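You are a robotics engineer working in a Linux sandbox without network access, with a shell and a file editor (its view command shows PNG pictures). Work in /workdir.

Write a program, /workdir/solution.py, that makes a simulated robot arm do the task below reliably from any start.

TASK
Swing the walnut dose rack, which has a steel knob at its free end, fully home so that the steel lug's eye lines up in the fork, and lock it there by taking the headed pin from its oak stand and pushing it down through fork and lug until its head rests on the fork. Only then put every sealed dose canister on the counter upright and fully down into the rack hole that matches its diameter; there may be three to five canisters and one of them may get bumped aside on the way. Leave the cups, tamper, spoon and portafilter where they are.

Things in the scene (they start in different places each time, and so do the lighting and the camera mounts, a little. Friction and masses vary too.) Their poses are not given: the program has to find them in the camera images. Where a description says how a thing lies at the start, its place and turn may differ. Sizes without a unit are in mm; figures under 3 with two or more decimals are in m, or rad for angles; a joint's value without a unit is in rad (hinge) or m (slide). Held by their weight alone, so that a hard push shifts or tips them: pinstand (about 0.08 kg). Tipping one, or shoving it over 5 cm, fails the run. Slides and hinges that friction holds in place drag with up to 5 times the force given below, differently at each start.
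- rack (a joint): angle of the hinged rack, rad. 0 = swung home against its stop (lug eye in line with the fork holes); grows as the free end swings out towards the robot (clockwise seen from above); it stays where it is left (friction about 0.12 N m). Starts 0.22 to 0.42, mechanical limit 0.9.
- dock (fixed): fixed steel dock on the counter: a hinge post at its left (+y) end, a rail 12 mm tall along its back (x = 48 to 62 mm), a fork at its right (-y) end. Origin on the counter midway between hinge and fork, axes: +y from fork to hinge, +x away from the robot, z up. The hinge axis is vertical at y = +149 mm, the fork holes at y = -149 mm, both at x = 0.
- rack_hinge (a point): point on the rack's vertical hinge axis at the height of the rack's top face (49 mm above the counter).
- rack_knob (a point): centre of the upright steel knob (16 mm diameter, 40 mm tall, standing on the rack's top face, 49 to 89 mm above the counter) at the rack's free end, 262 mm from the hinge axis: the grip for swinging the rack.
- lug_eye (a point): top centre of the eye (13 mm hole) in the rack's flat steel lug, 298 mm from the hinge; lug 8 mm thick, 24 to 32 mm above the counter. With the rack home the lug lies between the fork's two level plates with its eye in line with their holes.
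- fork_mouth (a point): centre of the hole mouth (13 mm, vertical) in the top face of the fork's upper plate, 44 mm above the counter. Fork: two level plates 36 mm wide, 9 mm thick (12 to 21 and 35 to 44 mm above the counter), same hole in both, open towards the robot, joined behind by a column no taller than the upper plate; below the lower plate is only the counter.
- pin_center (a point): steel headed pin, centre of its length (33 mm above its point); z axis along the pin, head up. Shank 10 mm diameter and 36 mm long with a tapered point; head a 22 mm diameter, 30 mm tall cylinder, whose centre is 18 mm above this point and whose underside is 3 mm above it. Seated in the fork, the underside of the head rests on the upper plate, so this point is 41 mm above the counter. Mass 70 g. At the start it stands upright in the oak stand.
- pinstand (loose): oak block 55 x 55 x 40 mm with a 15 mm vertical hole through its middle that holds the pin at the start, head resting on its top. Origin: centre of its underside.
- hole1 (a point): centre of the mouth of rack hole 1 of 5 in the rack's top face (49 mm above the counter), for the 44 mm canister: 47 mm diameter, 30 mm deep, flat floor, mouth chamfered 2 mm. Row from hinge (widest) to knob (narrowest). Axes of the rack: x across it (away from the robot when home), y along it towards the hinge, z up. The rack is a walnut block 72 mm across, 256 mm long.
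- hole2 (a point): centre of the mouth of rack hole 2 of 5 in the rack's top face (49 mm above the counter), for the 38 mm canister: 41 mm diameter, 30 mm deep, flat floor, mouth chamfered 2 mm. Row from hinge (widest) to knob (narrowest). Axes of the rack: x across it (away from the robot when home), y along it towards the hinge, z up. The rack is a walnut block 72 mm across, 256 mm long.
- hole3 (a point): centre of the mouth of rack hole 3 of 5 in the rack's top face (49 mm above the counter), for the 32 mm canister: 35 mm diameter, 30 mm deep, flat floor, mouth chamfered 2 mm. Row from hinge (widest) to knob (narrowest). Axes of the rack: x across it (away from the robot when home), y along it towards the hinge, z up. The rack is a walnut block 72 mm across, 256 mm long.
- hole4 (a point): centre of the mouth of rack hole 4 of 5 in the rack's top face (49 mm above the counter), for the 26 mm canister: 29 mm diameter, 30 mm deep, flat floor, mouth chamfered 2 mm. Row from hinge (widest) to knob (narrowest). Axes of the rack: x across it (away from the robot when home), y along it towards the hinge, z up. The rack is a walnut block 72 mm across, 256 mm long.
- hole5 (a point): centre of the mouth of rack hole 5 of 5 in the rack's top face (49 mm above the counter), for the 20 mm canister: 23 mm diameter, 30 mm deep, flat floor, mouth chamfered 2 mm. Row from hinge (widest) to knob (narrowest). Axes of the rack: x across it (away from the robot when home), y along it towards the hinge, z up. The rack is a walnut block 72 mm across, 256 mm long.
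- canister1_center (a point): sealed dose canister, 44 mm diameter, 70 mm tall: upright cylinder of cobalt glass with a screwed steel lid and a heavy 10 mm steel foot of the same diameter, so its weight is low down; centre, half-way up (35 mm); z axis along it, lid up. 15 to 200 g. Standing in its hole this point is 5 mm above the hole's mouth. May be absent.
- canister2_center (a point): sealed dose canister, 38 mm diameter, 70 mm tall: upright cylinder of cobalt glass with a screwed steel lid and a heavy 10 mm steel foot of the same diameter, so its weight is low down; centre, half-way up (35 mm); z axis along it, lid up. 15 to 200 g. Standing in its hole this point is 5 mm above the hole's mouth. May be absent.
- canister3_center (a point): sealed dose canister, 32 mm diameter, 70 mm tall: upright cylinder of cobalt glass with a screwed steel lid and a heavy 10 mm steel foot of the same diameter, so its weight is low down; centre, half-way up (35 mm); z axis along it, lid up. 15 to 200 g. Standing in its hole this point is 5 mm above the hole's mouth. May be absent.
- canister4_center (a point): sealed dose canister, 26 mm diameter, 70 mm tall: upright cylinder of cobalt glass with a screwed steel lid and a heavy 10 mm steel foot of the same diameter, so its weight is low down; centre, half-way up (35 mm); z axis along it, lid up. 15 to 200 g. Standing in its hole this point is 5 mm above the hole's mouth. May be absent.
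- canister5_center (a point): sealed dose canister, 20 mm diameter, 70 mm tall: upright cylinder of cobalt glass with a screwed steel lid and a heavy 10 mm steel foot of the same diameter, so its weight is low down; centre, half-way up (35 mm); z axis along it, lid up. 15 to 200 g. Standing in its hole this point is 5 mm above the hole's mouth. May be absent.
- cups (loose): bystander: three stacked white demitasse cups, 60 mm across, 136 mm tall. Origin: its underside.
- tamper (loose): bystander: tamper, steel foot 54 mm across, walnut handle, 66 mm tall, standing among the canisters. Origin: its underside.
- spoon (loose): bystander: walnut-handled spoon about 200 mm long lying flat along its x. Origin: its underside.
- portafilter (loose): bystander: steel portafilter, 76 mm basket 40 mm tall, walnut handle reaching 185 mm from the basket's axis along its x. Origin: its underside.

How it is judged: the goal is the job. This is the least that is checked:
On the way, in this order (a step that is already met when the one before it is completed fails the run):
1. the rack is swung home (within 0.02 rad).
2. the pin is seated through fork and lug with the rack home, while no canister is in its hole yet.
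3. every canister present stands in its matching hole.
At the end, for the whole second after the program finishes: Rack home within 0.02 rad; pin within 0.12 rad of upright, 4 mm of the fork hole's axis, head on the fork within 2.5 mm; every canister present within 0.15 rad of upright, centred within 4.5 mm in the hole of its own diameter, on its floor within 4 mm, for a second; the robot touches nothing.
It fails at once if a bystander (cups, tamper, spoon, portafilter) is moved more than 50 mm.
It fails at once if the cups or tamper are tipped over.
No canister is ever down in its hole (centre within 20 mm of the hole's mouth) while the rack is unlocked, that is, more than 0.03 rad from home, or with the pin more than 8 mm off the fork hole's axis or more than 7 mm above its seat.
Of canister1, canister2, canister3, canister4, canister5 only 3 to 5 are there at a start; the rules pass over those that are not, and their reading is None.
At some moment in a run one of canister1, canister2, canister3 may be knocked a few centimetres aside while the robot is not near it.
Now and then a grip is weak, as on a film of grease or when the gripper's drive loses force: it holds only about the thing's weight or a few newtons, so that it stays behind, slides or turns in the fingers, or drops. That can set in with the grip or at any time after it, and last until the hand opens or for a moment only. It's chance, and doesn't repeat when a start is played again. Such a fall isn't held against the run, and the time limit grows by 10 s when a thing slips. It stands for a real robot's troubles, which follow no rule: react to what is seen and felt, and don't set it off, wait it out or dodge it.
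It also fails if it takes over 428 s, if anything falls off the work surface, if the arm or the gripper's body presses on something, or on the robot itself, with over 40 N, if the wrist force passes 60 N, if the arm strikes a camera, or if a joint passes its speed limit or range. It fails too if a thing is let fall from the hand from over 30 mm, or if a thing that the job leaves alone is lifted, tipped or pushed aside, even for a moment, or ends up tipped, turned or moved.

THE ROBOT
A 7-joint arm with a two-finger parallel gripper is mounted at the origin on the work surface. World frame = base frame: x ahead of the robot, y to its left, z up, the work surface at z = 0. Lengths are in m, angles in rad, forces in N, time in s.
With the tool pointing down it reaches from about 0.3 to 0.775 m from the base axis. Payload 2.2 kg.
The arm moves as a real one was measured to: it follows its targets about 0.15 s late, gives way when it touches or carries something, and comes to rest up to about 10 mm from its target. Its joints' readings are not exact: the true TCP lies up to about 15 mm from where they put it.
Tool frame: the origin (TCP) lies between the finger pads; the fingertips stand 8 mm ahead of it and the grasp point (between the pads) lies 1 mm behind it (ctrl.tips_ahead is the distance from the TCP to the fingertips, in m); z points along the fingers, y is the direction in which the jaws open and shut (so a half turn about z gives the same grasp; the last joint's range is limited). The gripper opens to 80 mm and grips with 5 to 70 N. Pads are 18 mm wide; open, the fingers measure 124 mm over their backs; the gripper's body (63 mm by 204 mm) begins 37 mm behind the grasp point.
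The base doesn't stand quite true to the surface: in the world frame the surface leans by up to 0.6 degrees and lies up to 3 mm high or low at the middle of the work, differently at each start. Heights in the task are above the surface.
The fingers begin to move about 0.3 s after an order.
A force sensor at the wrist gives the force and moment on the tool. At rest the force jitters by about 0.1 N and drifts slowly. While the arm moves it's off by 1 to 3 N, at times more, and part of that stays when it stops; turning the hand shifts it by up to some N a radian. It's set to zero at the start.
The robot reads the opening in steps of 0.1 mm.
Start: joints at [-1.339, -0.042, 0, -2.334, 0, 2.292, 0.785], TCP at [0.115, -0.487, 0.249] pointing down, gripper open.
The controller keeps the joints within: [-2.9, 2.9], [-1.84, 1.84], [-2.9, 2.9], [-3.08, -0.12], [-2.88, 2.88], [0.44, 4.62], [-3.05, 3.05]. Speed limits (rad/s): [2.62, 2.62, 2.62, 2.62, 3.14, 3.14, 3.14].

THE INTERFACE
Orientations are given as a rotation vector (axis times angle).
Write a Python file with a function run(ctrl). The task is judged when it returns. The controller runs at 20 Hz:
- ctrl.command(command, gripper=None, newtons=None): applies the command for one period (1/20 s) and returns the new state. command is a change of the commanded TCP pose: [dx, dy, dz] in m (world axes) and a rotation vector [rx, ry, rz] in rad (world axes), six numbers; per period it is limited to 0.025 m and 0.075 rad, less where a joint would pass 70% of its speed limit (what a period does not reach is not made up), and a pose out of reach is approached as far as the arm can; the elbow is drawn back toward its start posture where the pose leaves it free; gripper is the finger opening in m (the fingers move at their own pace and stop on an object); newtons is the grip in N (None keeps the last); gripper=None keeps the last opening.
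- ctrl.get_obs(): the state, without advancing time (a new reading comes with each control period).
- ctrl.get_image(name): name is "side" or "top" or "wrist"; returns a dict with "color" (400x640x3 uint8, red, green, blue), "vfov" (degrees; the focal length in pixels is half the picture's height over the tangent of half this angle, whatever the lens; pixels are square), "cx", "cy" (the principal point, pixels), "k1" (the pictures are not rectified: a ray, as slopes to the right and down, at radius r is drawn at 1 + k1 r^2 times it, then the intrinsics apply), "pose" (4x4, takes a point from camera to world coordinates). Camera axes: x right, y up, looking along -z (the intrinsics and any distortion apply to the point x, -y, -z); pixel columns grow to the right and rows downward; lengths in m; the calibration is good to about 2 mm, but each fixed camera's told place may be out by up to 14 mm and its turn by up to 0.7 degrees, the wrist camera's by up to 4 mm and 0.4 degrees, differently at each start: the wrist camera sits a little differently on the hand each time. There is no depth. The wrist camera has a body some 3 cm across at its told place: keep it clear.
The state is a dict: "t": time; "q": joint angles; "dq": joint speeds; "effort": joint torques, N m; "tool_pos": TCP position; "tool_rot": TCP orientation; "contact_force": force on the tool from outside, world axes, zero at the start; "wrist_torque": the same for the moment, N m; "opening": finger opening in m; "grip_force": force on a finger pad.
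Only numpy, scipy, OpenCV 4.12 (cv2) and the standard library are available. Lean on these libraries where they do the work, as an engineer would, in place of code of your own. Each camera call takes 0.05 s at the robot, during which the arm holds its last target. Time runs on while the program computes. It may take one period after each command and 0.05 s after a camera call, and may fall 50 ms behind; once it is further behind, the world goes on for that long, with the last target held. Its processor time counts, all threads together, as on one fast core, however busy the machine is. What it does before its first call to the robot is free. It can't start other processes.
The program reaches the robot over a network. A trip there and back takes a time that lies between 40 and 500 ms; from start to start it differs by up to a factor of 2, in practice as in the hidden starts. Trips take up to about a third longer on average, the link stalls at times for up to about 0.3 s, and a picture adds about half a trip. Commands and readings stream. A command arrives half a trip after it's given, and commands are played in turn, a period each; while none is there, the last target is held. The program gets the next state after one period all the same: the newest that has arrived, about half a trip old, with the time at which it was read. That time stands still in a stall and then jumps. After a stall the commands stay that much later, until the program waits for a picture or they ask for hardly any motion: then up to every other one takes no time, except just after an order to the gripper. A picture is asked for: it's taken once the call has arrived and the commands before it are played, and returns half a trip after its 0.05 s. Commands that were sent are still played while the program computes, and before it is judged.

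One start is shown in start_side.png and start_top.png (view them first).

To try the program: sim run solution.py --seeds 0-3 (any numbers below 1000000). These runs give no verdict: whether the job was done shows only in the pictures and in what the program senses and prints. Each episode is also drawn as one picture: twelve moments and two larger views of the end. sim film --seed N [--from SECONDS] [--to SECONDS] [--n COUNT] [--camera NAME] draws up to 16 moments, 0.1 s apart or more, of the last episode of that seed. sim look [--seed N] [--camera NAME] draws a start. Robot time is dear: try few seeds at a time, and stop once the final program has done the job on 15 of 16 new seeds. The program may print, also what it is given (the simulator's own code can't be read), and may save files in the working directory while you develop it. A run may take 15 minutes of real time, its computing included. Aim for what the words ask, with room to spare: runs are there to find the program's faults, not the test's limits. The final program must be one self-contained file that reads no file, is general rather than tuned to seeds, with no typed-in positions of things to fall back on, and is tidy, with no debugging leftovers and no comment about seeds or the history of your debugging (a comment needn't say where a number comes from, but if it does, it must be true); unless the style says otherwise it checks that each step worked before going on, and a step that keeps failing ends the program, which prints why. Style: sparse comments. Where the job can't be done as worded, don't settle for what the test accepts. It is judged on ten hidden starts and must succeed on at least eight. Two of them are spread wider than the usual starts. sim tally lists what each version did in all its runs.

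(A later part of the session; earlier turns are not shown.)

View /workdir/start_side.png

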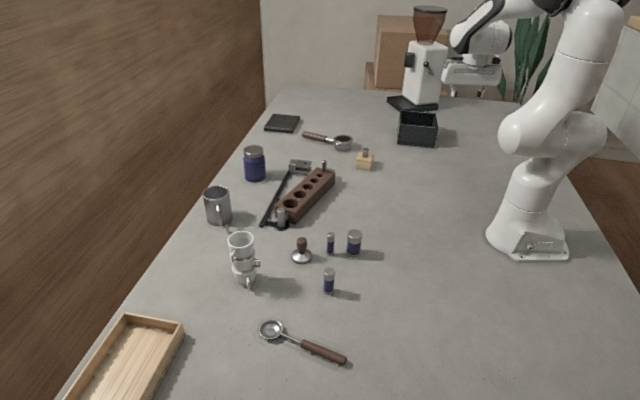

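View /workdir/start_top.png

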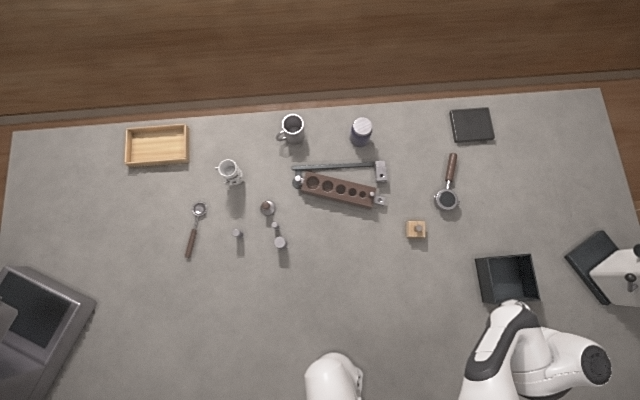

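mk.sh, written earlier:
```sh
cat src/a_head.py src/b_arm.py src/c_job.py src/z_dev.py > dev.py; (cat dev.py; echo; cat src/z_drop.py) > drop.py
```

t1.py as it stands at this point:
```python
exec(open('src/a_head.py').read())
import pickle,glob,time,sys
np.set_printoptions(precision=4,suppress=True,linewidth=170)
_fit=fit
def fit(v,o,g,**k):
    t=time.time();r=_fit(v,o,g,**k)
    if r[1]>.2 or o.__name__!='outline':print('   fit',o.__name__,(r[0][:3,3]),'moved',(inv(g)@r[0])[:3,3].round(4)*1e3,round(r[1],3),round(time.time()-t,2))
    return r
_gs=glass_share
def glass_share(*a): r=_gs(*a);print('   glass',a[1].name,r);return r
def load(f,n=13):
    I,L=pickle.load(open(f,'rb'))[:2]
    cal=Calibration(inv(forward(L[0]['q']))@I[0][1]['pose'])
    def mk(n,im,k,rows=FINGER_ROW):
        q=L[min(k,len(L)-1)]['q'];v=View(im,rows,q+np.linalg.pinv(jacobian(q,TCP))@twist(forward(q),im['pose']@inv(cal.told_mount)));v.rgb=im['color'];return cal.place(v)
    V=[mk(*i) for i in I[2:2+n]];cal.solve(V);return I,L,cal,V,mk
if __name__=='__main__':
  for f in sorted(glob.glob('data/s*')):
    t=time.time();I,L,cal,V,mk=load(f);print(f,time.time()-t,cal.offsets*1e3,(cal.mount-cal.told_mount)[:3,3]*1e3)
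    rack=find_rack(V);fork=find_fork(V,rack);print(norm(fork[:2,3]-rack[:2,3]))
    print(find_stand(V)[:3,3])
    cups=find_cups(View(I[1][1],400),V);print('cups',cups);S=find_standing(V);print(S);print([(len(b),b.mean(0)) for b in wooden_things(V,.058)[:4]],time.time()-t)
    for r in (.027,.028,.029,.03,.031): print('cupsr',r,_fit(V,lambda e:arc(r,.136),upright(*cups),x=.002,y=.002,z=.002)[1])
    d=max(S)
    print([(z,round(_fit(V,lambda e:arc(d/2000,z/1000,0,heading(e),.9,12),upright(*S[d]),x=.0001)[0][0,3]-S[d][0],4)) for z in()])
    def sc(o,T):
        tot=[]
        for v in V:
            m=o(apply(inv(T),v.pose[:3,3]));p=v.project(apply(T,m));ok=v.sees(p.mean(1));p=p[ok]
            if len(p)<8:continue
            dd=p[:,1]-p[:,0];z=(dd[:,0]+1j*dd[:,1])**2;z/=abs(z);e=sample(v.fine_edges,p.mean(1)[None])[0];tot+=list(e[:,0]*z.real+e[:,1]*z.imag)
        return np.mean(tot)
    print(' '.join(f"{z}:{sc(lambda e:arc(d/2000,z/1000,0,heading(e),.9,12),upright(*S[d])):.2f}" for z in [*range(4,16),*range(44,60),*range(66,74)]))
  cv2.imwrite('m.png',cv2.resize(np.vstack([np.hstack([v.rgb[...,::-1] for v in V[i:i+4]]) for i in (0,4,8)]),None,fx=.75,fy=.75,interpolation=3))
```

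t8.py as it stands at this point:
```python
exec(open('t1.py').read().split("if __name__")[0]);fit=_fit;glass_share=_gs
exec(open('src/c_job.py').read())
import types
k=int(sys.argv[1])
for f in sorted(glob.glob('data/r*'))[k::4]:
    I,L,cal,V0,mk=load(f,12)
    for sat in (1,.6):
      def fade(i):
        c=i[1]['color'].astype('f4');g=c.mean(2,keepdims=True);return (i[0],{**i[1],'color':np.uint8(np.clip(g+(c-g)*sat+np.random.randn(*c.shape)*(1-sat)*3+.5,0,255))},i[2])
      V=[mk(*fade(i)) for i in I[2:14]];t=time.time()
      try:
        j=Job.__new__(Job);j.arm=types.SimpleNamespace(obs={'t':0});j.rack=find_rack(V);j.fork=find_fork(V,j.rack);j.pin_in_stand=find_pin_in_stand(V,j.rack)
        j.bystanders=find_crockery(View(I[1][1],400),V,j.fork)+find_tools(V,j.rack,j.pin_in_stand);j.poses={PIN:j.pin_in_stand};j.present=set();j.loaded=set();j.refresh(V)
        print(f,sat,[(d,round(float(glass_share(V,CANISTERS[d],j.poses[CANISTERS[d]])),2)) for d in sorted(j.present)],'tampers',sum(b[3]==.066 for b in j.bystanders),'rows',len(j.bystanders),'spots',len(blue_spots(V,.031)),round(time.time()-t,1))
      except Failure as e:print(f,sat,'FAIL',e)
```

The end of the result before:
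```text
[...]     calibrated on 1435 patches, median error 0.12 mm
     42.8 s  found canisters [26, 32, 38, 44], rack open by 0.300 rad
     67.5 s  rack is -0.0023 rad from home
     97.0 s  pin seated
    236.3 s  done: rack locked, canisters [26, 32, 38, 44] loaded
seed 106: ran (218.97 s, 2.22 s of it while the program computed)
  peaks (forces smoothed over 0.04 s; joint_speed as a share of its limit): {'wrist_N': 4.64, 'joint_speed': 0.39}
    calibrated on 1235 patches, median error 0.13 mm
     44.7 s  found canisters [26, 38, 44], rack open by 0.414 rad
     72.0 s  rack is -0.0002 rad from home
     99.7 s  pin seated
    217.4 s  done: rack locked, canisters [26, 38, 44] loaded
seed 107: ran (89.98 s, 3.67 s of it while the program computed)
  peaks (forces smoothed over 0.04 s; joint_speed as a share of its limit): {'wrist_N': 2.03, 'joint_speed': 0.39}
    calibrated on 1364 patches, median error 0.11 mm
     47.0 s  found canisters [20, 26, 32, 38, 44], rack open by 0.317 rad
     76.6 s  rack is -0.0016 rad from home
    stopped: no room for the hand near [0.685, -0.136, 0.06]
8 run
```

```bash
cd /workdir; (cat dev.py; echo; echo "_run=lambda c:Job(c)") > surv.py; sim run surv.py --seeds 101-102 | grep "log\|seed.*ran"; sim run surv.py --seeds 107 | grep "log\|seed.*ran"; ls -t data | head -3
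cat > t10.py <<'E'
exec(open('t1.py').read().split("if __name__")[0]);fit=_fit;glass_share=_gs
exec(open('src/c_job.py').read())
import types,os
ims=[]
for f in sorted(glob.glob('data/r*'),key=os.path.getmtime)[-3:]:
    I,L,cal,V,mk=load(f,12);top=View(I[1][1],400)
    j=Job.__new__(Job);j.arm=types.SimpleNamespace(obs={'t':0});j.locate_fixtures(top,V);j.poses={PIN:j.pin_in_stand};j.present=set();j.loaded=set();j.refresh(V)
    print(f,{t.name:p[:2,3] for t,p in j.poses.items()},[np.round(b,3) for b in j.bystanders if b[3]>.03])
    j.rack=j.rack@upright(0,0,0,j.rack_opening());c=top.overhead(I[1][1]['color'][...,::-1].copy(),.08,.001)
    for x,y,r,h in j.obstacles():
        if h>.03:cv2.circle(c,tuple(np.int32(([x,y]-MAP_CORNER)*1000)),int(r*1000),(0,255,0) if h<.1 else (0,0,255),1)
    ims.append(c.transpose(1,0,2)[::-1,::-1][:620])
    if len(j.present)<3:cv2.imwrite('m2.png',np.vstack([np.hstack([v.rgb[...,::-1] for v in V[i:i+3]]) for i in (6,9)]+[np.hstack([np.dstack([v.blue*255]*3) for v in V[8:11]])]))
cv2.imwrite('m.png',np.vstack(ims))
E
python3 t10.py
```

View /workdir/m.png

View /workdir/m2.png

```text
seed 101: ran (46.95 s, 2.21 s of it while the program computed)
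    log data/r42da4.pkl
seed 102: ran (47.03 s, 2.42 s of it while the program computed)
    log data/reedcc.pkl
seed 107: ran (50.18 s, 1.74 s of it while the program computed)
    log data/rea3db.pkl
rea3db.pkl
reedcc.pkl
r42da4.pkl
calibrated on 1718 patches, median error 0.12 mm
data/r42da4.pkl {'pin': array([ 0.5401, -0.2219]), '44 mm canister': array([0.4233, 0.0948]), '38 mm canister': array([0.4384, 0.3078]), '20 mm canister': array([0.5502, 0.0903]), '26 mm canister': array([0.5052, 0.2014]), '32 mm canister': array([0.6008, 0.2722])} [array([0.7  , 0.213, 0.046, 0.136]), array([0.878, 0.094, 0.042, 0.12 ]), array([ 0.812, -0.166,  0.042,  0.12 ]), array([ 0.823, -0.102,  0.042,  0.12 ]), array([ 0.54 , -0.222,  0.038,  0.04 ]), array([ 0.645, -0.445,  0.019,  0.066]), array([0.577, 0.178, 0.019, 0.066])]
calibrated on 1516 patches, median error 0.12 mm
data/reedcc.pkl {'pin': array([ 0.4706, -0.3082]), '44 mm canister': array([0.4263, 0.271 ]), '20 mm canister': array([0.5727, 0.2831])} [array([0.699, 0.28 , 0.046, 0.136]), array([0.813, 0.081, 0.042, 0.12 ]), array([ 0.849, -0.182,  0.042,  0.12 ]), array([ 0.793, -0.16 ,  0.042,  0.12 ]), array([ 0.471, -0.308,  0.038,  0.04 ]), array([ 0.658, -0.475,  0.019,  0.066]), array([0.506, 0.187, 0.019, 0.066])]
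calibrated on 1363 patches, median error 0.11 mm
data/rea3db.pkl {'pin': array([ 0.4182, -0.2684]), '38 mm canister': array([0.5742, 0.2301]), '32 mm canister': array([0.4715, 0.0914]), '44 mm canister': array([0.4892, 0.0123]), '26 mm canister': array([0.4914, 0.3928]), '20 mm canister': array([0.3903, 0.3897])} [array([0.688, 0.247, 0.046, 0.136]), array([ 0.812, -0.129,  0.042,  0.12 ]), array([0.854, 0.119, 0.042, 0.12 ]), array([ 0.418, -0.268,  0.038,  0.04 ]), array([ 0.665, -0.454,  0.019,  0.066]), array([0.498, 0.188, 0.019, 0.066])]
```

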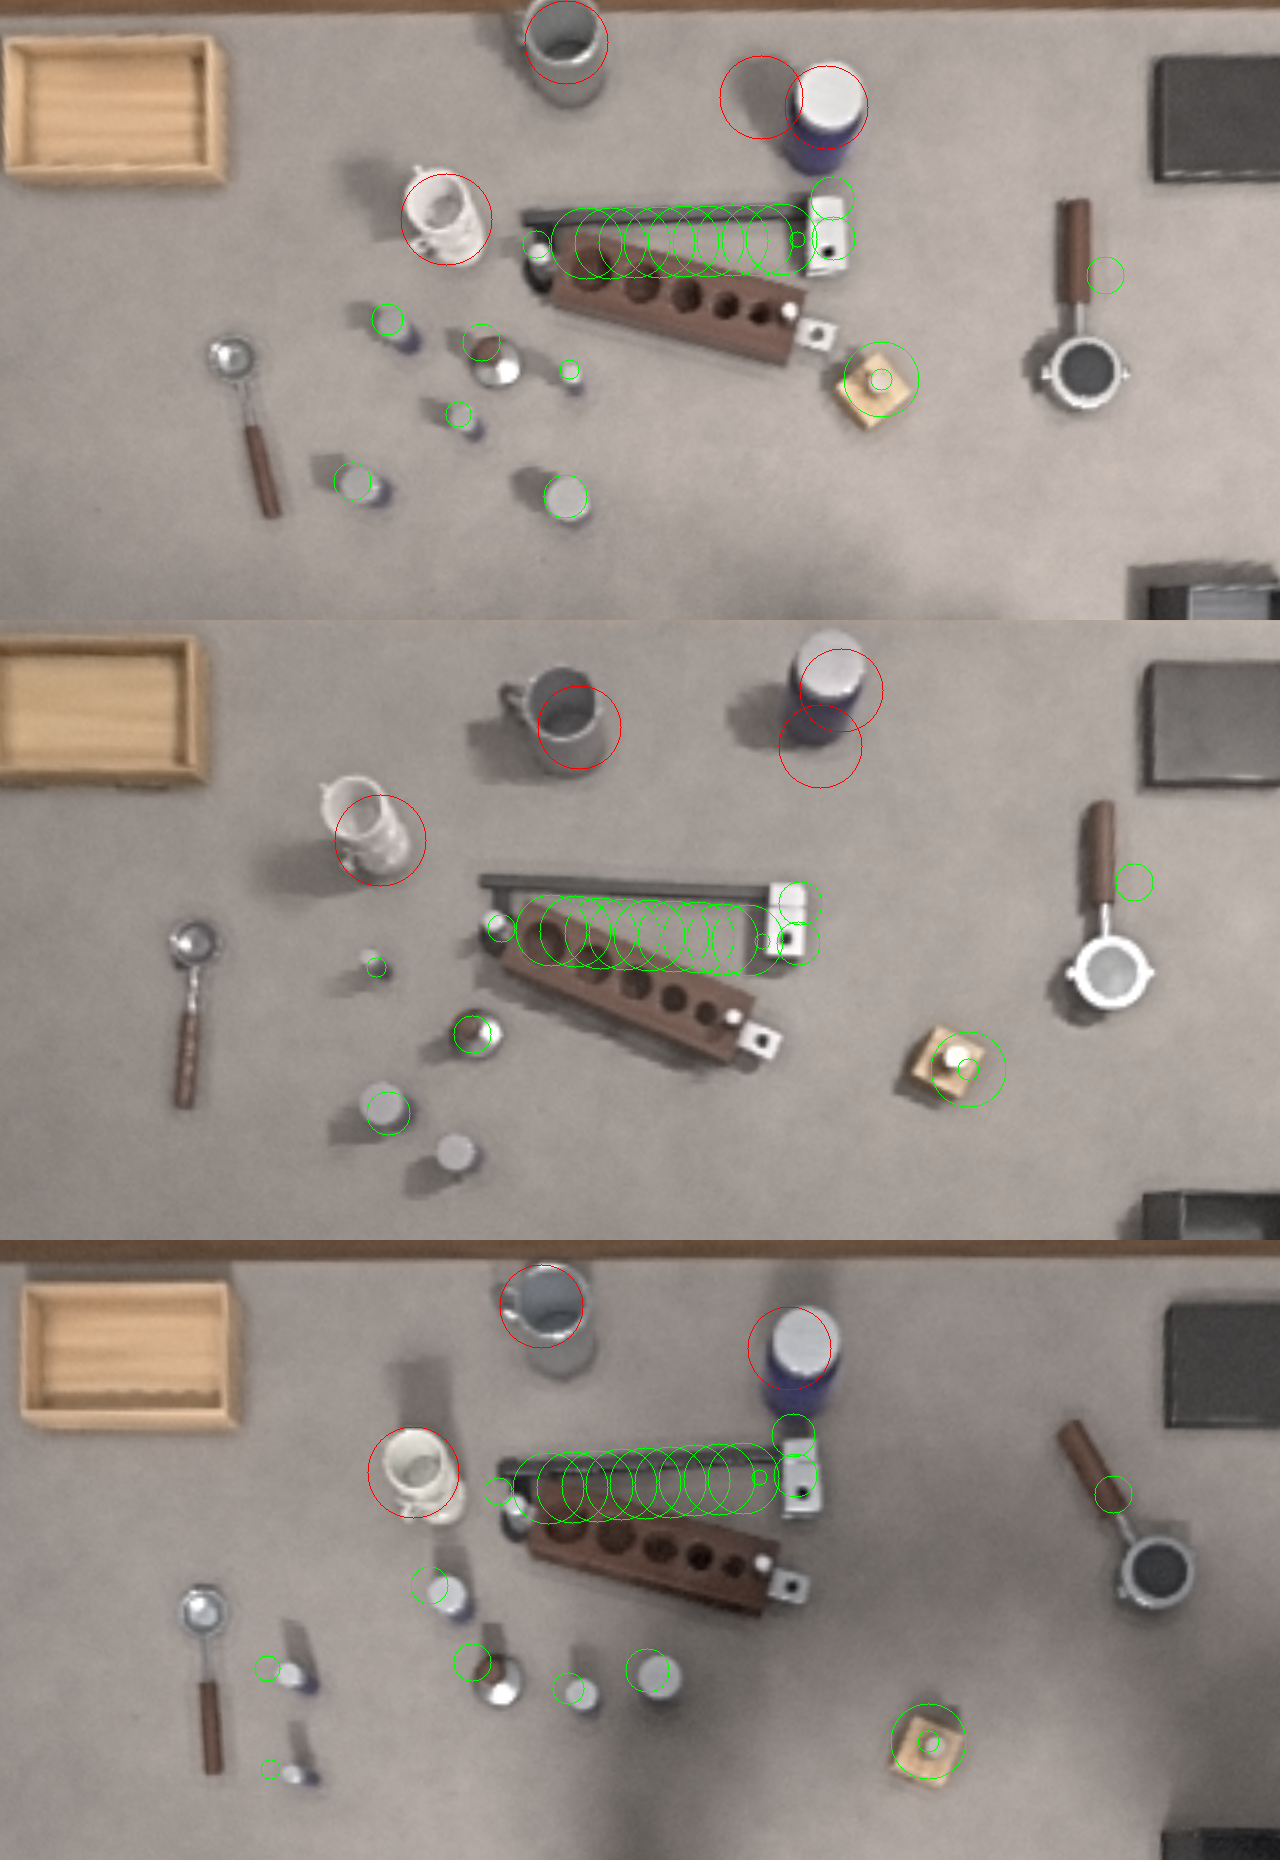

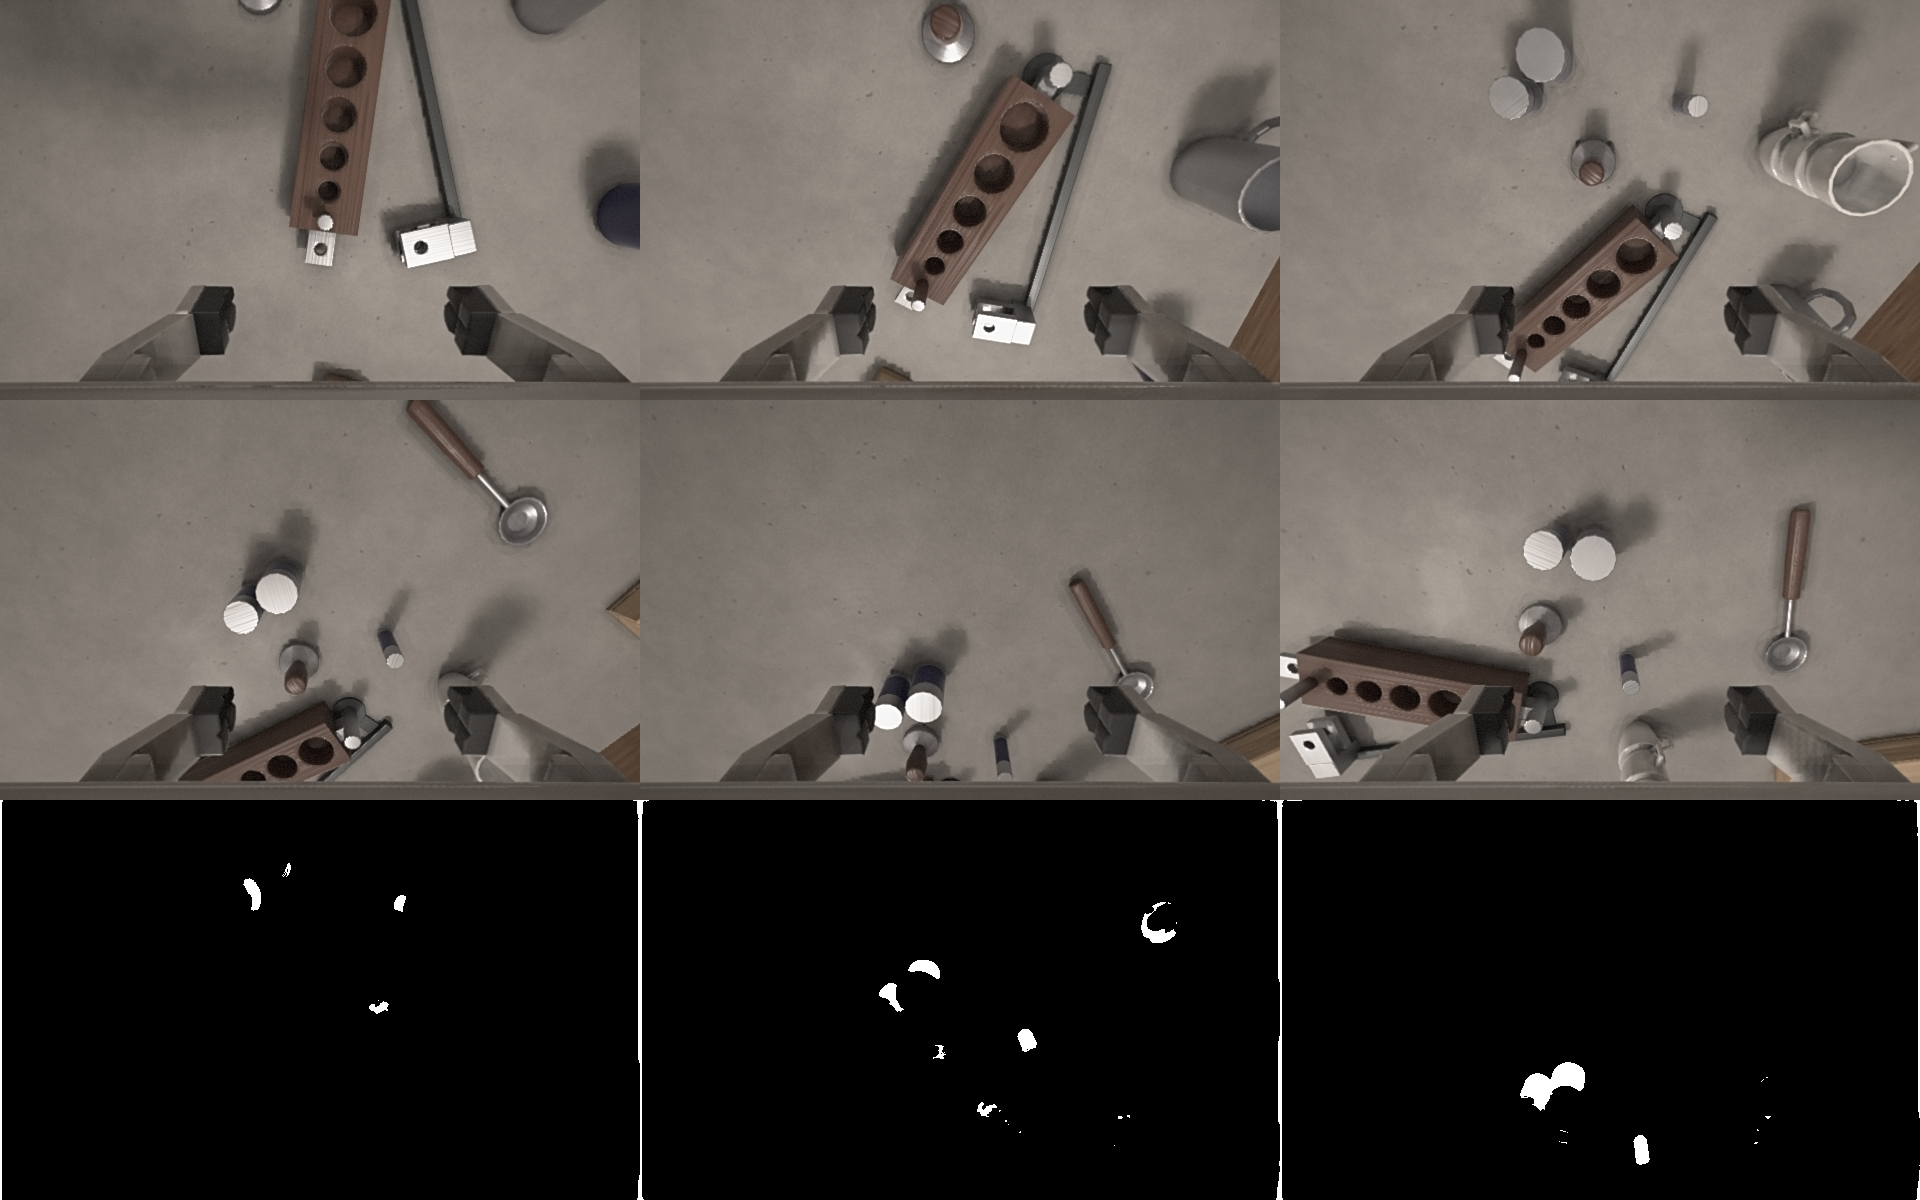

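```bash
cd /workdir; cat mk.sh; cat -n src/a_head.py
```

```bash
cd /workdir; cat -n src/c_job.py | sed -n 1,330p
```

```bash
cd /workdir; cat -n src/c_job.py | sed -n '331,$p'; cat -n src/b_arm.py
```

```bash
cd /workdir; cat t1.py t5.py t10.py src/z_dev.py; ls data | wc -l
```

```text
cat src/a_head.py src/b_arm.py src/c_job.py src/z_dev.py > dev.py; (cat dev.py; echo; cat src/z_drop.py) > drop.py
cat src/a_head.py src/b_arm.py src/c_job.py | grep -v DBG > solution.py
     1	"""Swing the dose rack home, pin it, and load the canisters.
     2	
     3	A sweep of the wrist camera calibrates the joint offsets, the camera mount and the counter's
     4	lean from the counter's speckle. All poses are then in a frame with the counter at z = 0, and
     5	things are located by fitting their outlines to image edges. A hand pose is
     6	(x, y, z, yaw, pitch): at zero yaw and pitch the fingers point down with the camera towards +x.
     7	"""
     8	from collections import Counter, deque, namedtuple
     9	from contextlib import suppress
    10	from itertools import product
    11	
    12	import cv2
    13	import numpy as np
    14	from numpy.linalg import inv, norm
    15	from scipy.ndimage import uniform_filter1d
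    16	from scipy.optimize import least_squares, minimize
    17	from scipy.spatial.distance import cdist
    18	from scipy.spatial.transform import Rotation
    19	
    20	cv2.setNumThreads(1)
    21	
    22	DT = 0.05
    23	LINKS = [(0, .333, 0), (0, 0, -1), (0, .316, 1), (.0825, 0, 1), (-.0825, .384, -1), (0, 0, 1), (.088, 0, 1)]
    24	FLANGE, TCP = 0.107, 0.2096
    25	JOINT_STIFFNESS = np.diag([40., 30, 50, 25, 35, 25, 10])
    26	FLANGE_STIFFNESS = np.diag([750., 750, 750, 15, 15, 15])
    27	JOINT_FRICTION = np.array([.5, 1.4, .45, .68, .72, .85, .34])
    28	JOINT_TOLERANCE = np.array([4, 4, 4, 5, 10, 10, 15]) * 1e-4
    29	TRIM_INPUT = np.array([0.002] * 3 + [0.015] * 3)
    30	TURN_RATES = np.array([1.1, 0.5])
    31	
    32	# Rack frame: origin on the counter under the hinge, x along the rack to its free end.
    33	RACK_TOP, RACK_HALF_WIDTH, RACK_ENDS = 0.049, 0.036, (0.020, 0.276)
    34	HOLE_ALONG = {44: 0.053, 38: 0.107, 32: 0.155, 26: 0.197, 20: 0.233}
    35	HOLE_FLOOR = 0.019
    36	KNOB_ALONG, EYE_ALONG = 0.262, 0.298
    37	FORK_TOP, STAND_TOP, CUPS_TOP, LOW_THINGS = 0.044, 0.040, 0.136, 0.03
    38	
    39	# Heights along a round thing from its lowest point: its body runs from `base` to `top`,
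    40	# shows edges at `rings`, and is held at `grip`. Below the body is a shank of radius `shank`.
    41	Round = namedtuple("Round", "name radius base top rings grip shank")
    42	KNOB = Round("knob", 0.008, RACK_TOP, 0.089, (), 0.071, 0)
    43	PIN = Round("pin", 0.011, 0.036, 0.066, (0.036,), 0.052, 0.005)
    44	CANISTERS = {d: Round(f"{d} mm canister", d / 2000, 0, 0.070, (0.013, 0.052), 0.056, 0) for d in HOLE_ALONG}
    45	
    46	GRIP, FINGER_PLAY, AMPLE_ROOM, LOWEST_GRIP = 40, 0.018, 0.012, 0.0145
    47	TRAVEL_HEIGHT, CARRY_HEIGHT, CARRY_SPEED, HOVER = 0.19, 0.078, 0.1, 0.01
    48	
    49	# Viewpoints as azimuth, radius, height, yaw relative to the azimuth, pitch.
    50	SWEEP = [(-0.88, 0.55, 0.28, -1.2, 0), (-0.68, 0.57, 0.27, -1.3, 0), (-0.42, 0.55, 0.20, -1.1, 0),
    51	         (-0.40, 0.57, 0.26, -0.2, 0), (-0.10, 0.60, 0.23, 0.0, 0.3), (-0.20, 0.54, 0.19, 0.8, 0),
    52	         (-0.20, 0.52, 0.26, 1.5, -0.3), (0.10, 0.55, 0.27, 1.6, 0), (0.35, 0.56, 0.28, 1.6, 0),
    53	         (0.60, 0.56, 0.28, 1.6, 0), (0.88, 0.53, 0.28, 1.6, 0), (0.55, 0.53, 0.27, 2.4, 0)]
    54	OUTER_SWEEP = [(azimuth, 0.66, 0.28, 1.6, 0) for azimuth in (0.6, 0.4, 0.2, 0.0, -0.3, -0.5, -0.7, -0.85)]
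    55	CLOSING_SWEEP = [(azimuth, 0.47, 0.28, 1.6, 0) for azimuth in (0.1, 0.42, 0.72, 1.0)]
    56	
    57	FINGER_ROW = 290
    58	MAP_CORNER, MAP_SIZE = np.array([0.2, -0.62]), np.array([0.72, 1.28])
    59	
    60	
    61	class Failure(Exception):
    62	    """Ends the program."""
    63	
    64	
    65	class NoRoom(Failure):
    66	    """The hand fits in none of the poses on offer."""
    67	
    68	
    69	class Setback(Exception):
    70	    """Calls for a fresh look and another try."""
    71	
    72	
    73	def transform(xyz=(0, 0, 0), rotvec=(0, 0, 0)):
    74	    T = np.eye(4)
    75	    T[:3, :3] = Rotation.from_rotvec(rotvec).as_matrix()
    76	    T[:3, 3] = xyz
    77	    return T
    78	
    79	
    80	def upright(x, y, z=0.0, yaw=0.0):
    81	    return transform((x, y, z), (0, 0, yaw))
    82	
    83	
    84	def hand_frame(pose):
    85	    return transform(pose[:3], Rotation.from_euler("ZYX", [pose[3], pose[4], np.pi]).as_rotvec())
    86	
    87	
    88	def apply(T, points):
    89	    return np.asarray(points) @ T[:3, :3].T + T[:3, 3]
    90	
    91	
    92	def twist(start, end):
    93	    return np.r_[end[:3, 3] - start[:3, 3], Rotation.from_matrix(end[:3, :3] @ start[:3, :3].T).as_rotvec()]
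    94	
    95	
    96	def displaced(T, step):
    97	    moved = transform(rotvec=step[3:]) @ T
    98	    moved[:3, 3] = T[:3, 3] + step[:3]
    99	    return moved
   100	
   101	
   102	def heading(vector):
   103	    return np.arctan2(vector[1], vector[0])
   104	
   105	
   106	def direction(angle):
   107	    return np.stack([np.cos(angle), np.sin(angle)], -1)
   108	
   109	
   110	def wrap(angle):
   111	    return (angle + np.pi) % (2 * np.pi) - np.pi
   112	
   113	
   114	def joint_frames(q):
   115	    T, frames = np.eye(4), []
   116	    for (a, d, sa), c, s in zip(LINKS, np.cos(q), np.sin(q)):
   117	        ca = 1 - abs(sa)
   118	        T = T @ [[c, -s, 0, a], [s * ca, c * ca, -sa, -sa * d], [s * sa, c * sa, ca, ca * d], [0, 0, 0, 1]]
   119	        frames.append(T)
   120	    return np.array(frames)
   121	
   122	
   123	def forward(q):
   124	    return joint_frames(q - [0, 0, 0, 0, 0, 0, np.pi / 4])[-1] @ transform((0, 0, TCP))
   125	
   126	
   127	def jacobian(q, reach):
   128	    """Jacobian of the point `reach` along the last joint's axis."""
   129	    frames = joint_frames(q)
   130	    axes, origins = frames[:, :3, 2], frames[:, :3, 3]
   131	    return np.c_[np.cross(axes, origins[-1] + reach * axes[-1] - origins), axes].T
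   132	
   133	
   134	def sample(image, pixels):
   135	    return cv2.remap(image, np.float32(pixels), None, cv2.INTER_LINEAR)
   136	
   137	
   138	def blur(image, sigma):
   139	    return cv2.GaussianBlur(image, (0, 0), sigma)
   140	
   141	
   142	def warp_points(matrix, points):
   143	    points = np.asarray(points, float)
   144	    warped = cv2.perspectiveTransform(points.reshape(1, -1, points.shape[-1]), matrix)
   145	    return warped.reshape(*points.shape[:-1], 2)
   146	
   147	
   148	def map_to_counter(cells, step):
   149	    return np.asarray(cells) * step + MAP_CORNER
   150	
   151	
   152	class View:
   153	    """One undistorted picture with its camera model, colour masks and edge fields."""
   154	
   155	    def __init__(self, image, rows=FINGER_ROW, q=None):
   156	        self.pose, self.rows, self.q = np.array(image["pose"]), rows, q
   157	        focal = len(image["color"]) / 2 / np.tan(np.radians(image["vfov"]) / 2)
   158	        intrinsics = np.array([[focal, 0, image["cx"]], [0, focal, image["cy"]], [0, 0, 1]])
   159	        self.lens = intrinsics * [1, -1, -1]
   160	        log = np.log(cv2.undistort(image["color"], intrinsics, np.array([image["k1"], 0, 0, 0])) + np.float32(10))
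   161	        log -= np.median(log[::8, ::8].reshape(-1, 3), axis=0)
   162	        channels = cv2.split(blur(log, 0.6))
   163	        self.light = sum(channels) / 3
   164	        red, blue = blur(channels[0] - channels[1], 1.0), blur(channels[2] - channels[1], 1.0)
   165	        # Colours are faint in some lights; glass is also dark, so less blue will do where it is dark.
   166	        self.blue = np.uint8(np.minimum(blue - red / 2 - 0.01, blue) > np.where(self.light < -0.25, 0.03, 0.06))
   167	        self.wood = np.uint8((red > 0.025) & (red - blue > 0.06))
   168	        # Doubled-angle form, so an edge counts whichever side is darker and clutter averages out.
   169	        field, energy = 0, 1e-8
   170	        for channel in channels:
   171	            gx, gy = (cv2.Sobel(channel, cv2.CV_32F, *order, scale=1 / 14) for order in ((1, 0), (0, 1)))
   172	            field, energy = field + cv2.merge([gy * gy - gx * gx, -2 * gx * gy]), energy + gx * gx + gy * gy
   173	        field /= (energy + 0.06 * np.sqrt(energy))[..., None]
   174	        self.fine_edges, self.coarse_edges = blur(field, 0.6), blur(field, 2.0)
   175	
   176	    def matrix(self):
   177	        return self.lens @ inv(self.pose)[:3]
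   178	
   179	    def project(self, points):
   180	        return warp_points(self.matrix(), points)
   181	
   182	    def sees(self, pixels):
   183	        u, v = pixels[..., 0], pixels[..., 1]
   184	        return (u > 3) & (u < self.light.shape[1] - 4) & (v > 3) & (v < self.rows)
   185	
   186	    def homography(self, z):
   187	        return self.matrix() @ [[1, 0, 0], [0, 1, 0], [0, 0, z], [0, 0, 1]]
   188	
   189	    def on_plane(self, pixels, z):
   190	        return warp_points(inv(self.homography(z)), pixels)
   191	
   192	    def overhead(self, image, z, step):
   193	        """`image` redrawn as a map of the plane at height z; columns run along x."""
   194	        cells = [[step, 0, MAP_CORNER[0]], [0, step, MAP_CORNER[1]], [0, 0, 1]]
   195	        return cv2.warpPerspective(image[:self.rows], self.homography(z) @ cells, np.int32(MAP_SIZE / step).tolist(),
   196	                                   flags=cv2.INTER_LINEAR | cv2.WARP_INVERSE_MAP)
   197	
   198	
   199	class Calibration:
   200	    """Offsets of joints 2 to 7, wrist camera mount error (6) and the counter's lean and height (3)."""
   201	    SPREAD = np.r_[[0.015] * 6, [0.003] * 3, [0.004] * 3, 0.01, 0.01, 0.003]
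   202	
   203	    def __init__(self, told_mount):
   204	        self.told_mount = told_mount
   205	        self.set(np.zeros(15))
   206	
   207	    def set(self, values):
   208	        self.offsets = np.r_[0, values[:6]]
   209	        self.mount = transform(values[6:9], values[9:12]) @ self.told_mount
   210	        self.level = transform((0.5, 0, values[14]), (*values[12:14], 0)) @ transform((-0.5, 0, 0))
   211	
   212	    def hand(self, q):
   213	        return self.level @ forward(q + self.offsets)
   214	
   215	    def place(self, view):
   216	        view.pose = self.hand(view.q) @ self.mount
   217	        return view
   218	
   219	    def solve(self, views):
   220	        matches = speckle_matches(views)
   221	
   222	        def residuals(values):
   223	            self.set(values)
   224	            to_counter = {view: inv(self.place(view).homography(0)) for view in views}
   225	            gaps = [warp_points(to_counter[a], pa) - warp_points(to_counter[b], pb) for a, b, pa, pb in matches]
   226	            gaps = np.concatenate(gaps).ravel() * 1000
   227	            return np.r_[gaps / (1 + (gaps / 0.3) ** 2) ** 0.25, 0.2 * values / self.SPREAD]
   228	
   229	        count = sum(len(match[2]) for match in matches)
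   230	        if count < 100:
   231	            raise Failure("too little counter texture to calibrate on")
   232	        values = least_squares(residuals, np.zeros(15), x_scale=self.SPREAD, ftol=1e-5).x
   233	        error = np.median(abs(residuals(values)))
   234	        print(f"calibrated on {count} patches, median error {error:.2f} mm")
   235	        if error > 0.5:
   236	            raise Failure("the calibration does not fit the pictures")
   237	
   238	
   239	def speckle_matches(views, step=0.001, half=16, search=24):
   240	    """Pixels that show the same patch of bare counter, for pairs of views."""
   241	    maps, usable = [], []
   242	    for view in views:
   243	        detail = blur(view.light, 0.5) - blur(view.light, 4)
   244	        bare = np.uint8(blur(abs(detail), 3) < 0.03) & (1 - (view.wood | view.blue))
   245	        maps.append(view.overhead(np.uint8(np.clip(detail * 1200 + 128, 0, 255)), 0, step))
   246	        usable.append(cv2.erode(view.overhead(bare, 0, step), np.ones((2 * half + 7,) * 2)))
   247	    wide, pairs = half + search, {}
   248	    for r in range(wide, maps[0].shape[0] - wide - 1, 22):
   249	        for c in range(wide, maps[0].shape[1] - wide - 1, 22):
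   250	            seen = [k for k, mask in enumerate(usable) if mask[r, c]]
   251	            for a, b in zip(seen, seen[1:] + seen[:len(seen) > 2]):
   252	                score = cv2.matchTemplate(maps[b][r - wide:r + wide + 1, c - wide:c + wide + 1],
   253	                                          maps[a][r - half:r + half + 1, c - half:c + half + 1],
   254	                                          cv2.TM_CCOEFF_NORMED)
   255	                _, best, _, (j, i) = cv2.minMaxLoc(score)
   256	                if best > 0.6 and 0 < min(i, j) and max(i, j) < 2 * search:
   257	                    low, high = score[[i, i - 1], [j - 1, j]], score[[i, i + 1], [j + 1, j]]
   258	                    shift = np.array([j, i]) - search + (low - high) / (2 * (low + high - 2 * best) - 1e-6)
   259	                    pairs.setdefault((views[a], views[b]), []).append([[c, r], [c, r] + shift])
   260	    points = {pair: map_to_counter(cells, step) for pair, cells in pairs.items()}
   261	    return [(a, b, warp_points(a.homography(0), xy[:, 0]), warp_points(b.homography(0), xy[:, 1]))
   262	            for (a, b), xy in points.items()]
   263	
   264	
   265	def strokes(points):
   266	    return np.stack([points[:-1], points[1:]], 1)
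   267	
   268	
   269	def arc(radius, z, x=0.0, middle=0.0, half=np.pi, count=24):
   270	    angles = middle + np.linspace(-half, half, count + 1)
   271	    radius = radius / np.cos(half / count)
   272	    return strokes(np.c_[radius * direction(angles) + [x, 0], np.full(count + 1, z)])
   273	
   274	
   275	def rod(xy, z0, z1):
   276	    return strokes(np.linspace([*xy, z0], [*xy, z1], 9))
   277	
   278	
   279	def rectangle(x0, x1, half_width, z, pitch=0.008):
   280	    corners = np.array([[x0, -half_width, z], [x1, -half_width, z], [x1, half_width, z], [x0, half_width, z]])
   281	    return np.concatenate([strokes(np.linspace(a, b, int(norm(b - a) / pitch) + 2))
   282	                           for a, b in zip(corners, np.roll(corners, -1, 0))])
   283	
   284	
   285	def rack_outline(_eye):
   286	    holes = [arc(d / 2000 + 0.0015, RACK_TOP - 0.0005, along, count=16) for d, along in HOLE_ALONG.items()]
   287	    return np.concatenate(holes + [rectangle(*RACK_ENDS, RACK_HALF_WIDTH, RACK_TOP)])
   288	
   289	
   290	def fork_outline(_eye):
   291	    plate = apply(upright(0, 0, 0, np.pi / 2), rectangle(-0.018, 0.056, 0.018, FORK_TOP, 0.006))
   292	    return np.concatenate([plate, arc(0.007, FORK_TOP, count=16)])
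   293	
   294	
   295	def round_outline(thing, whole=False):
   296	    """The edges of a round thing that show from `eye`, a point in its own frame."""
   297	    def outline(eye):
   298	        facing = heading(eye)
   299	        half = np.arccos(min(thing.radius / norm(eye[:2]), 1))
   300	        parts = [arc(thing.radius - 0.0006, thing.top, 0, facing, np.pi if eye[2] > thing.top else max(half, 0.6))]
   301	        if half > 0.6:
   302	            rings = {*thing.rings, thing.base} if whole else thing.rings
   303	            parts += [arc(thing.radius - 0.0003, z, 0, facing, half, 8) for z in rings]
   304	            for side in direction(facing + np.array([-half, half])):
   305	                parts.append(rod(side * (thing.radius - 0.0002), thing.base, thing.top))
   306	                if whole and thing.shank:
   307	                    parts.append(rod(side * thing.shank, 0.006, thing.base))
   308	        return np.concatenate(parts)
   309	    return outline
   310	
   311	
   312	def fit(views, outline, guess, **spans):
   313	    """Best pose near `guess` and its edge score. Spans: x, y, z, roll, pitch, yaw in the thing's frame."""
   314	    free = [("x", "y", "z", "roll", "pitch", "yaw").index(name) for name in spans]
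   315	    models = [(view, outline(apply(inv(guess), view.pose[:3, 3]))) for view in views]
   316	    models = [(view, model[view.sees(view.project(apply(guess, model.mean(1))))]) for view, model in models]
   317	    models = [(view, model) for view, model in models if len(model) >= 12]
   318	    if not models:
   319	        return guess, 0.0
   320	    size = max(norm(model, axis=-1).max() for _, model in models)
   321	    units = np.array([0.002] * 3 + [0.003 / size] * 3)[free]
   322	
   323	    def poses(steps):
   324	        values = np.zeros((len(steps), 6))
   325	        values[:, free] = steps * units
   326	        T = np.tile(np.eye(4), (len(steps), 1, 1))
   327	        T[:, :3, :3], T[:, :3, 3] = Rotation.from_rotvec(values[:, 3:]).as_matrix(), values[:, :3]
   328	        return guess @ T
   329	
   330	    def score(steps, edges):
   331	        T, total = poses(steps), 0
   332	        for view, model in models:
   333	            M = np.float32(view.matrix() @ T)
   334	            u, v, w = np.moveaxis(M[..., :3] @ np.float32(model.reshape(-1, 3).T) + M[..., 3:], 1, 0)
   335	            u, v = u / w, v / w
   336	            du, dv = u[:, 1::2] - u[:, ::2], v[:, 1::2] - v[:, ::2]
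   337	            field = cv2.remap(getattr(view, edges), u[:, ::2] + du / 2, v[:, ::2] + dv / 2, cv2.INTER_LINEAR)
   338	            agreement = field[..., 0] * (du * du - dv * dv) + field[..., 1] * 2 * du * dv
   339	            total = total + (agreement / (du * du + dv * dv + 1e-9)).sum(1)
   340	        return total / sum(len(model) for _, model in models)
   341	
   342	    axes = [np.arange(-n, n + 1) for n in np.ceil(np.array(list(spans.values())) / units)]
   343	    steps = np.stack(np.meshgrid(*axes), -1).reshape(-1, len(free))
   344	    batches = np.array_split(steps, len(steps) // 200 + 1)
   345	    best = steps[np.argmax(np.concatenate([score(batch, "coarse_edges") for batch in batches]))]
   346	    result = minimize(lambda s: -score(s[None], "fine_edges")[0], best, method="Nelder-Mead", options={
   347	        "initial_simplex": np.vstack([best, best + 0.4 * np.eye(len(free))]), "xatol": 0.03, "fatol": 1e-3})
   348	    return poses(result.x[None])[0], -result.fun
   349	
   350	
   351	def best_fit(fits):
   352	    return max(fits, key=lambda found: found[1], default=(None, 0))
   353	
   354	
   355	def wooden_things(views, z, step=0.002):
   356	    """Point sets of the places at height z that look wooden from all sides, largest first."""
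   357	    hits = sum(view.overhead(view.wood, z, step) for view in views)
   358	    looks = sum(view.overhead(np.ones_like(view.wood), z, step) for view in views)
   359	    solid = cv2.morphologyEx(np.uint8((hits > 0.7 * looks) & (looks >= 2)), cv2.MORPH_OPEN, np.ones((3, 3)))
   360	    count, labels = cv2.connectedComponents(solid)
   361	    return sorted((map_to_counter(np.argwhere(labels.T == k), step) for k in range(1, count)), key=len, reverse=True)
   362	
   363	
   364	def off_rack(rack, points):
   365	    """Distance of points on the counter from the rack's footprint."""
   366	    local = (points - rack[:2, 3]) @ rack[:2, :2]
   367	    return norm(np.maximum(abs(local - [np.mean(RACK_ENDS), 0]) - [np.ptp(RACK_ENDS) / 2, RACK_HALF_WIDTH], 0), axis=-1)
   368	
   369	
   370	def find_rack(views):
   371	    for blob in wooden_things(views, RACK_TOP)[:1]:
   372	        centre, (a, b), degrees = cv2.minAreaRect(np.float32(blob))
   373	        angle = np.radians(degrees) + (np.pi / 2 if a < b else 0)
   374	        angle += np.pi if np.sin(angle) > 0 else 0
   375	        guess = upright(*(centre - np.mean(RACK_ENDS) * direction(angle)), 0, angle)
   376	        rack, score = fit(views, rack_outline, guess, x=0.02, y=0.01, yaw=0.05)
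   377	        if score > 0.25:
   378	            return rack
   379	    raise Failure("the rack was not found")
   380	
   381	
   382	def find_fork(views, rack):
   383	    def on_arc(eye):
   384	        return fork_outline(eye) + [EYE_ALONG, 0, 0]
   385	    swung, _ = fit(views, on_arc, rack @ upright(0, 0, 0, 0.45), yaw=0.42)
   386	    fork, score = fit(views, fork_outline, swung @ upright(EYE_ALONG, 0), x=0.002, y=0.002)
   387	    if score < 0.12:
   388	        raise Failure("the fork was not found")
   389	    return fork
   390	
   391	
   392	def find_pin_in_stand(views, rack):
   393	    """The pin is the round head that has wood all around it."""
   394	    fits = []
   395	    for blob in wooden_things(views, STAND_TOP - 0.008):
   396	        blob = blob[off_rack(rack, blob) > 0.012]
   397	        if len(blob) > 150:
   398	            pin, score = fit(views, round_outline(PIN), upright(*blob.mean(0), STAND_TOP - PIN.base), x=0.024, y=0.024)
   399	            around = pin[:2, 3] + 0.022 * direction(np.arange(0, 2 * np.pi, 0.4))
   400	            fits.append((pin, score * np.mean(cdist(around, blob).min(1) < 0.004)))
   401	    pin, score = best_fit(fits)
   402	    if score < 0.15:
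   403	        raise Failure("the pin was not found in its stand")
   404	    return pin
   405	
   406	
   407	def find_crockery(top, views, fork, step=0.002):
   408	    """Obstacles for the cups and for any mug or jar behind the dock, found by their round rims."""
   409	    def rim(radius, z):
   410	        return lambda _eye: arc(radius, z)
   411	
   412	    picture = top.overhead(np.uint8(np.clip(top.light * 150 + 128, 0, 255)), CUPS_TOP, step)
   413	    rings = cv2.HoughCircles(picture, cv2.HOUGH_GRADIENT, 1, 20, param1=60, param2=8, minRadius=11, maxRadius=19)
   414	    rings = [] if rings is None else [upright(*map_to_counter(ring[:2], step)) for ring in rings[0, :20]]
   415	    fits = [fit(views, rim(0.029, CUPS_TOP), ring, x=0.03, y=0.03) for ring in rings]
   416	    cups, score = best_fit(fits)
   417	    if score < 0.3:
   418	        raise Failure("the cups were not found")
   419	    top_error = fit([top], rim(0.029, CUPS_TOP), cups, x=0.024, y=0.024)[0][:2, 3] - cups[:2, 3]
   420	    obstacles = [(*cups[:2, 3], 0.046, CUPS_TOP)]
   421	    for ring in rings:
   422	        if apply(inv(fork), ring[:3, 3])[1] > 0.09 and norm(ring[:2, 3] - cups[:2, 3]) > 0.06:
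   423	            pot, score = fit([top], rim(0.032, 0.11), ring, x=0.02, y=0.02)
   424	            if score > 0.3:
   425	                obstacles.append((*(pot[:2, 3] - top_error), 0.042, 0.12))
   426	    return obstacles
   427	
   428	
   429	def find_tools(views, rack, pin):
   430	    """Obstacles for the pin's stand, the tamper and the wooden handles lying on the counter."""
   431	    def apart(xy):
   432	        return off_rack(rack, xy) > 0.015 and norm(xy - pin[:2, 3]) > 0.05
   433	
   434	    obstacles = [(*pin[:2, 3], 0.038, STAND_TOP)]
   435	    for blob in wooden_things(views, 0.058):
   436	        if 40 < len(blob) < 400 and apart(blob.mean(0)):
   437	            obstacles += [(*blob.mean(0), 0.019, 0.066), (*blob.mean(0), 0.03, LOW_THINGS)]
   438	    handles = {tuple(np.round(xy / 0.015) * 0.015) for blob in wooden_things(views, 0.012) for xy in blob}
   439	    return obstacles + [(*xy, 0.008, LOW_THINGS) for xy in np.reshape(list(handles), (-1, 2)) if apart(xy)]
   440	
   441	
   442	def glass_share(views, thing, pose):
   443	    """How much of the canister's glass band looks blue if it is at `pose`."""
   444	    shares = []
   445	    for view in views:
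   446	        eye = apply(inv(pose), view.pose[:3, 3])
   447	        around = thing.radius * direction(heading(eye) + np.linspace(-0.7, 0.7, 5))
   448	        pixels = view.project(apply(pose, [[[*xy, z] for xy in around] for z in np.linspace(0.018, 0.044, 4)]))
   449	        if view.sees(pixels).all() and norm(eye[:2]) > thing.radius + 0.14 * abs(eye[2]):
   450	            shares.append(sample(view.blue, pixels).mean())
   451	    return np.mean(shares) if shares else 0.0
   452	
   453	
   454	def blue_spots(views, z):
   455	    """Where the blue patches of the views meet the height z, largest first."""
   456	    spots = []
   457	    for view in views:
   458	        _, _, stats, centres = cv2.connectedComponentsWithStats(view.blue[:view.rows])
   459	        spots += [(area, view.on_plane(centre, z))
   460	                  for area, centre in zip(stats[1:, cv2.CC_STAT_AREA], centres[1:]) if area > 50]
   461	    return [xy for _, xy in sorted(spots, key=lambda spot: -spot[0]) if 0.25 < norm(xy) < 0.78]
   462	
   463	
   464	def is_free(xy, radius, obstacles):
   465	    return (norm(obstacles[:, :2] - xy, axis=1) - obstacles[:, 2]).min() > radius
   466	
   467	
   468	def find_standing(views, sizes, obstacles):
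   469	    """Canisters of the given sizes upright on the counter, as {diameter: xy}."""
   470	    found, tried = {}, []
   471	    for spot in blue_spots(views, 0.031) if sizes else []:
   472	        if not is_free(spot, 0, obstacles) or any(norm(spot - xy) < reach for xy, reach in tried):
   473	            continue
   474	        tried.append((spot, 0.012))
   475	        fits = {d: fit(views, round_outline(thing), upright(*spot), x=thing.radius + 0.006, y=thing.radius + 0.006)
   476	                for d, thing in CANISTERS.items()}
   477	        d = max(fits, key=lambda k: fits[k][1])
   478	        (pose, score), thing = fits[d], CANISTERS[d]
   479	        if score > 0.22 and is_free(pose[:2, 3], 0, obstacles) and glass_share(views, thing, pose) > 0.35:
   480	            tried.append((pose[:2, 3], thing.radius + 0.012))
   481	            if d in sizes and score > found.get(d, (None, 0))[1]:
   482	                found[d] = pose[:2, 3], score
   483	    return {d: xy for d, (xy, _) in found.items()}
   484	
   485	
   486	def find_lying(views, thing, spots, span, obstacles):
   487	    """Pose of a thing on its side with its middle within `span` of one of the spots, or None."""
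   488	    outline, middle = round_outline(thing, whole=True), thing.top / 2
   489	    turned = transform(rotvec=(0, np.pi / 2, 0)) @ upright(0, 0, -middle)
   490	    rough = [fit(views, outline, upright(*spot, thing.radius, yaw) @ turned, y=span, z=span)
   491	             for spot in spots for yaw in np.arange(0, 2 * np.pi, 0.2)]
   492	    rough = [found for found in rough if is_free(apply(found[0], [0, 0, middle])[:2], 0, obstacles)]
   493	    fine = [fit(views, outline, pose, y=0.006, z=0.006, roll=0.15)
   494	            for pose, _ in sorted(rough, key=lambda found: -found[1])[:8]]
   495	    fine = [(pose, score) for pose, score in fine
   496	            if (score > 0.3 if thing is PIN else score > 0.18 and glass_share(views, thing, pose) > 0.7)]
   497	    print("DBG lying", [(p[:2,3]*1e3, round(heading(p[:2,2]),2), float(round(c,2))) for p,c in fine[:4]])
   498	    return best_fit(fine)[0]
```

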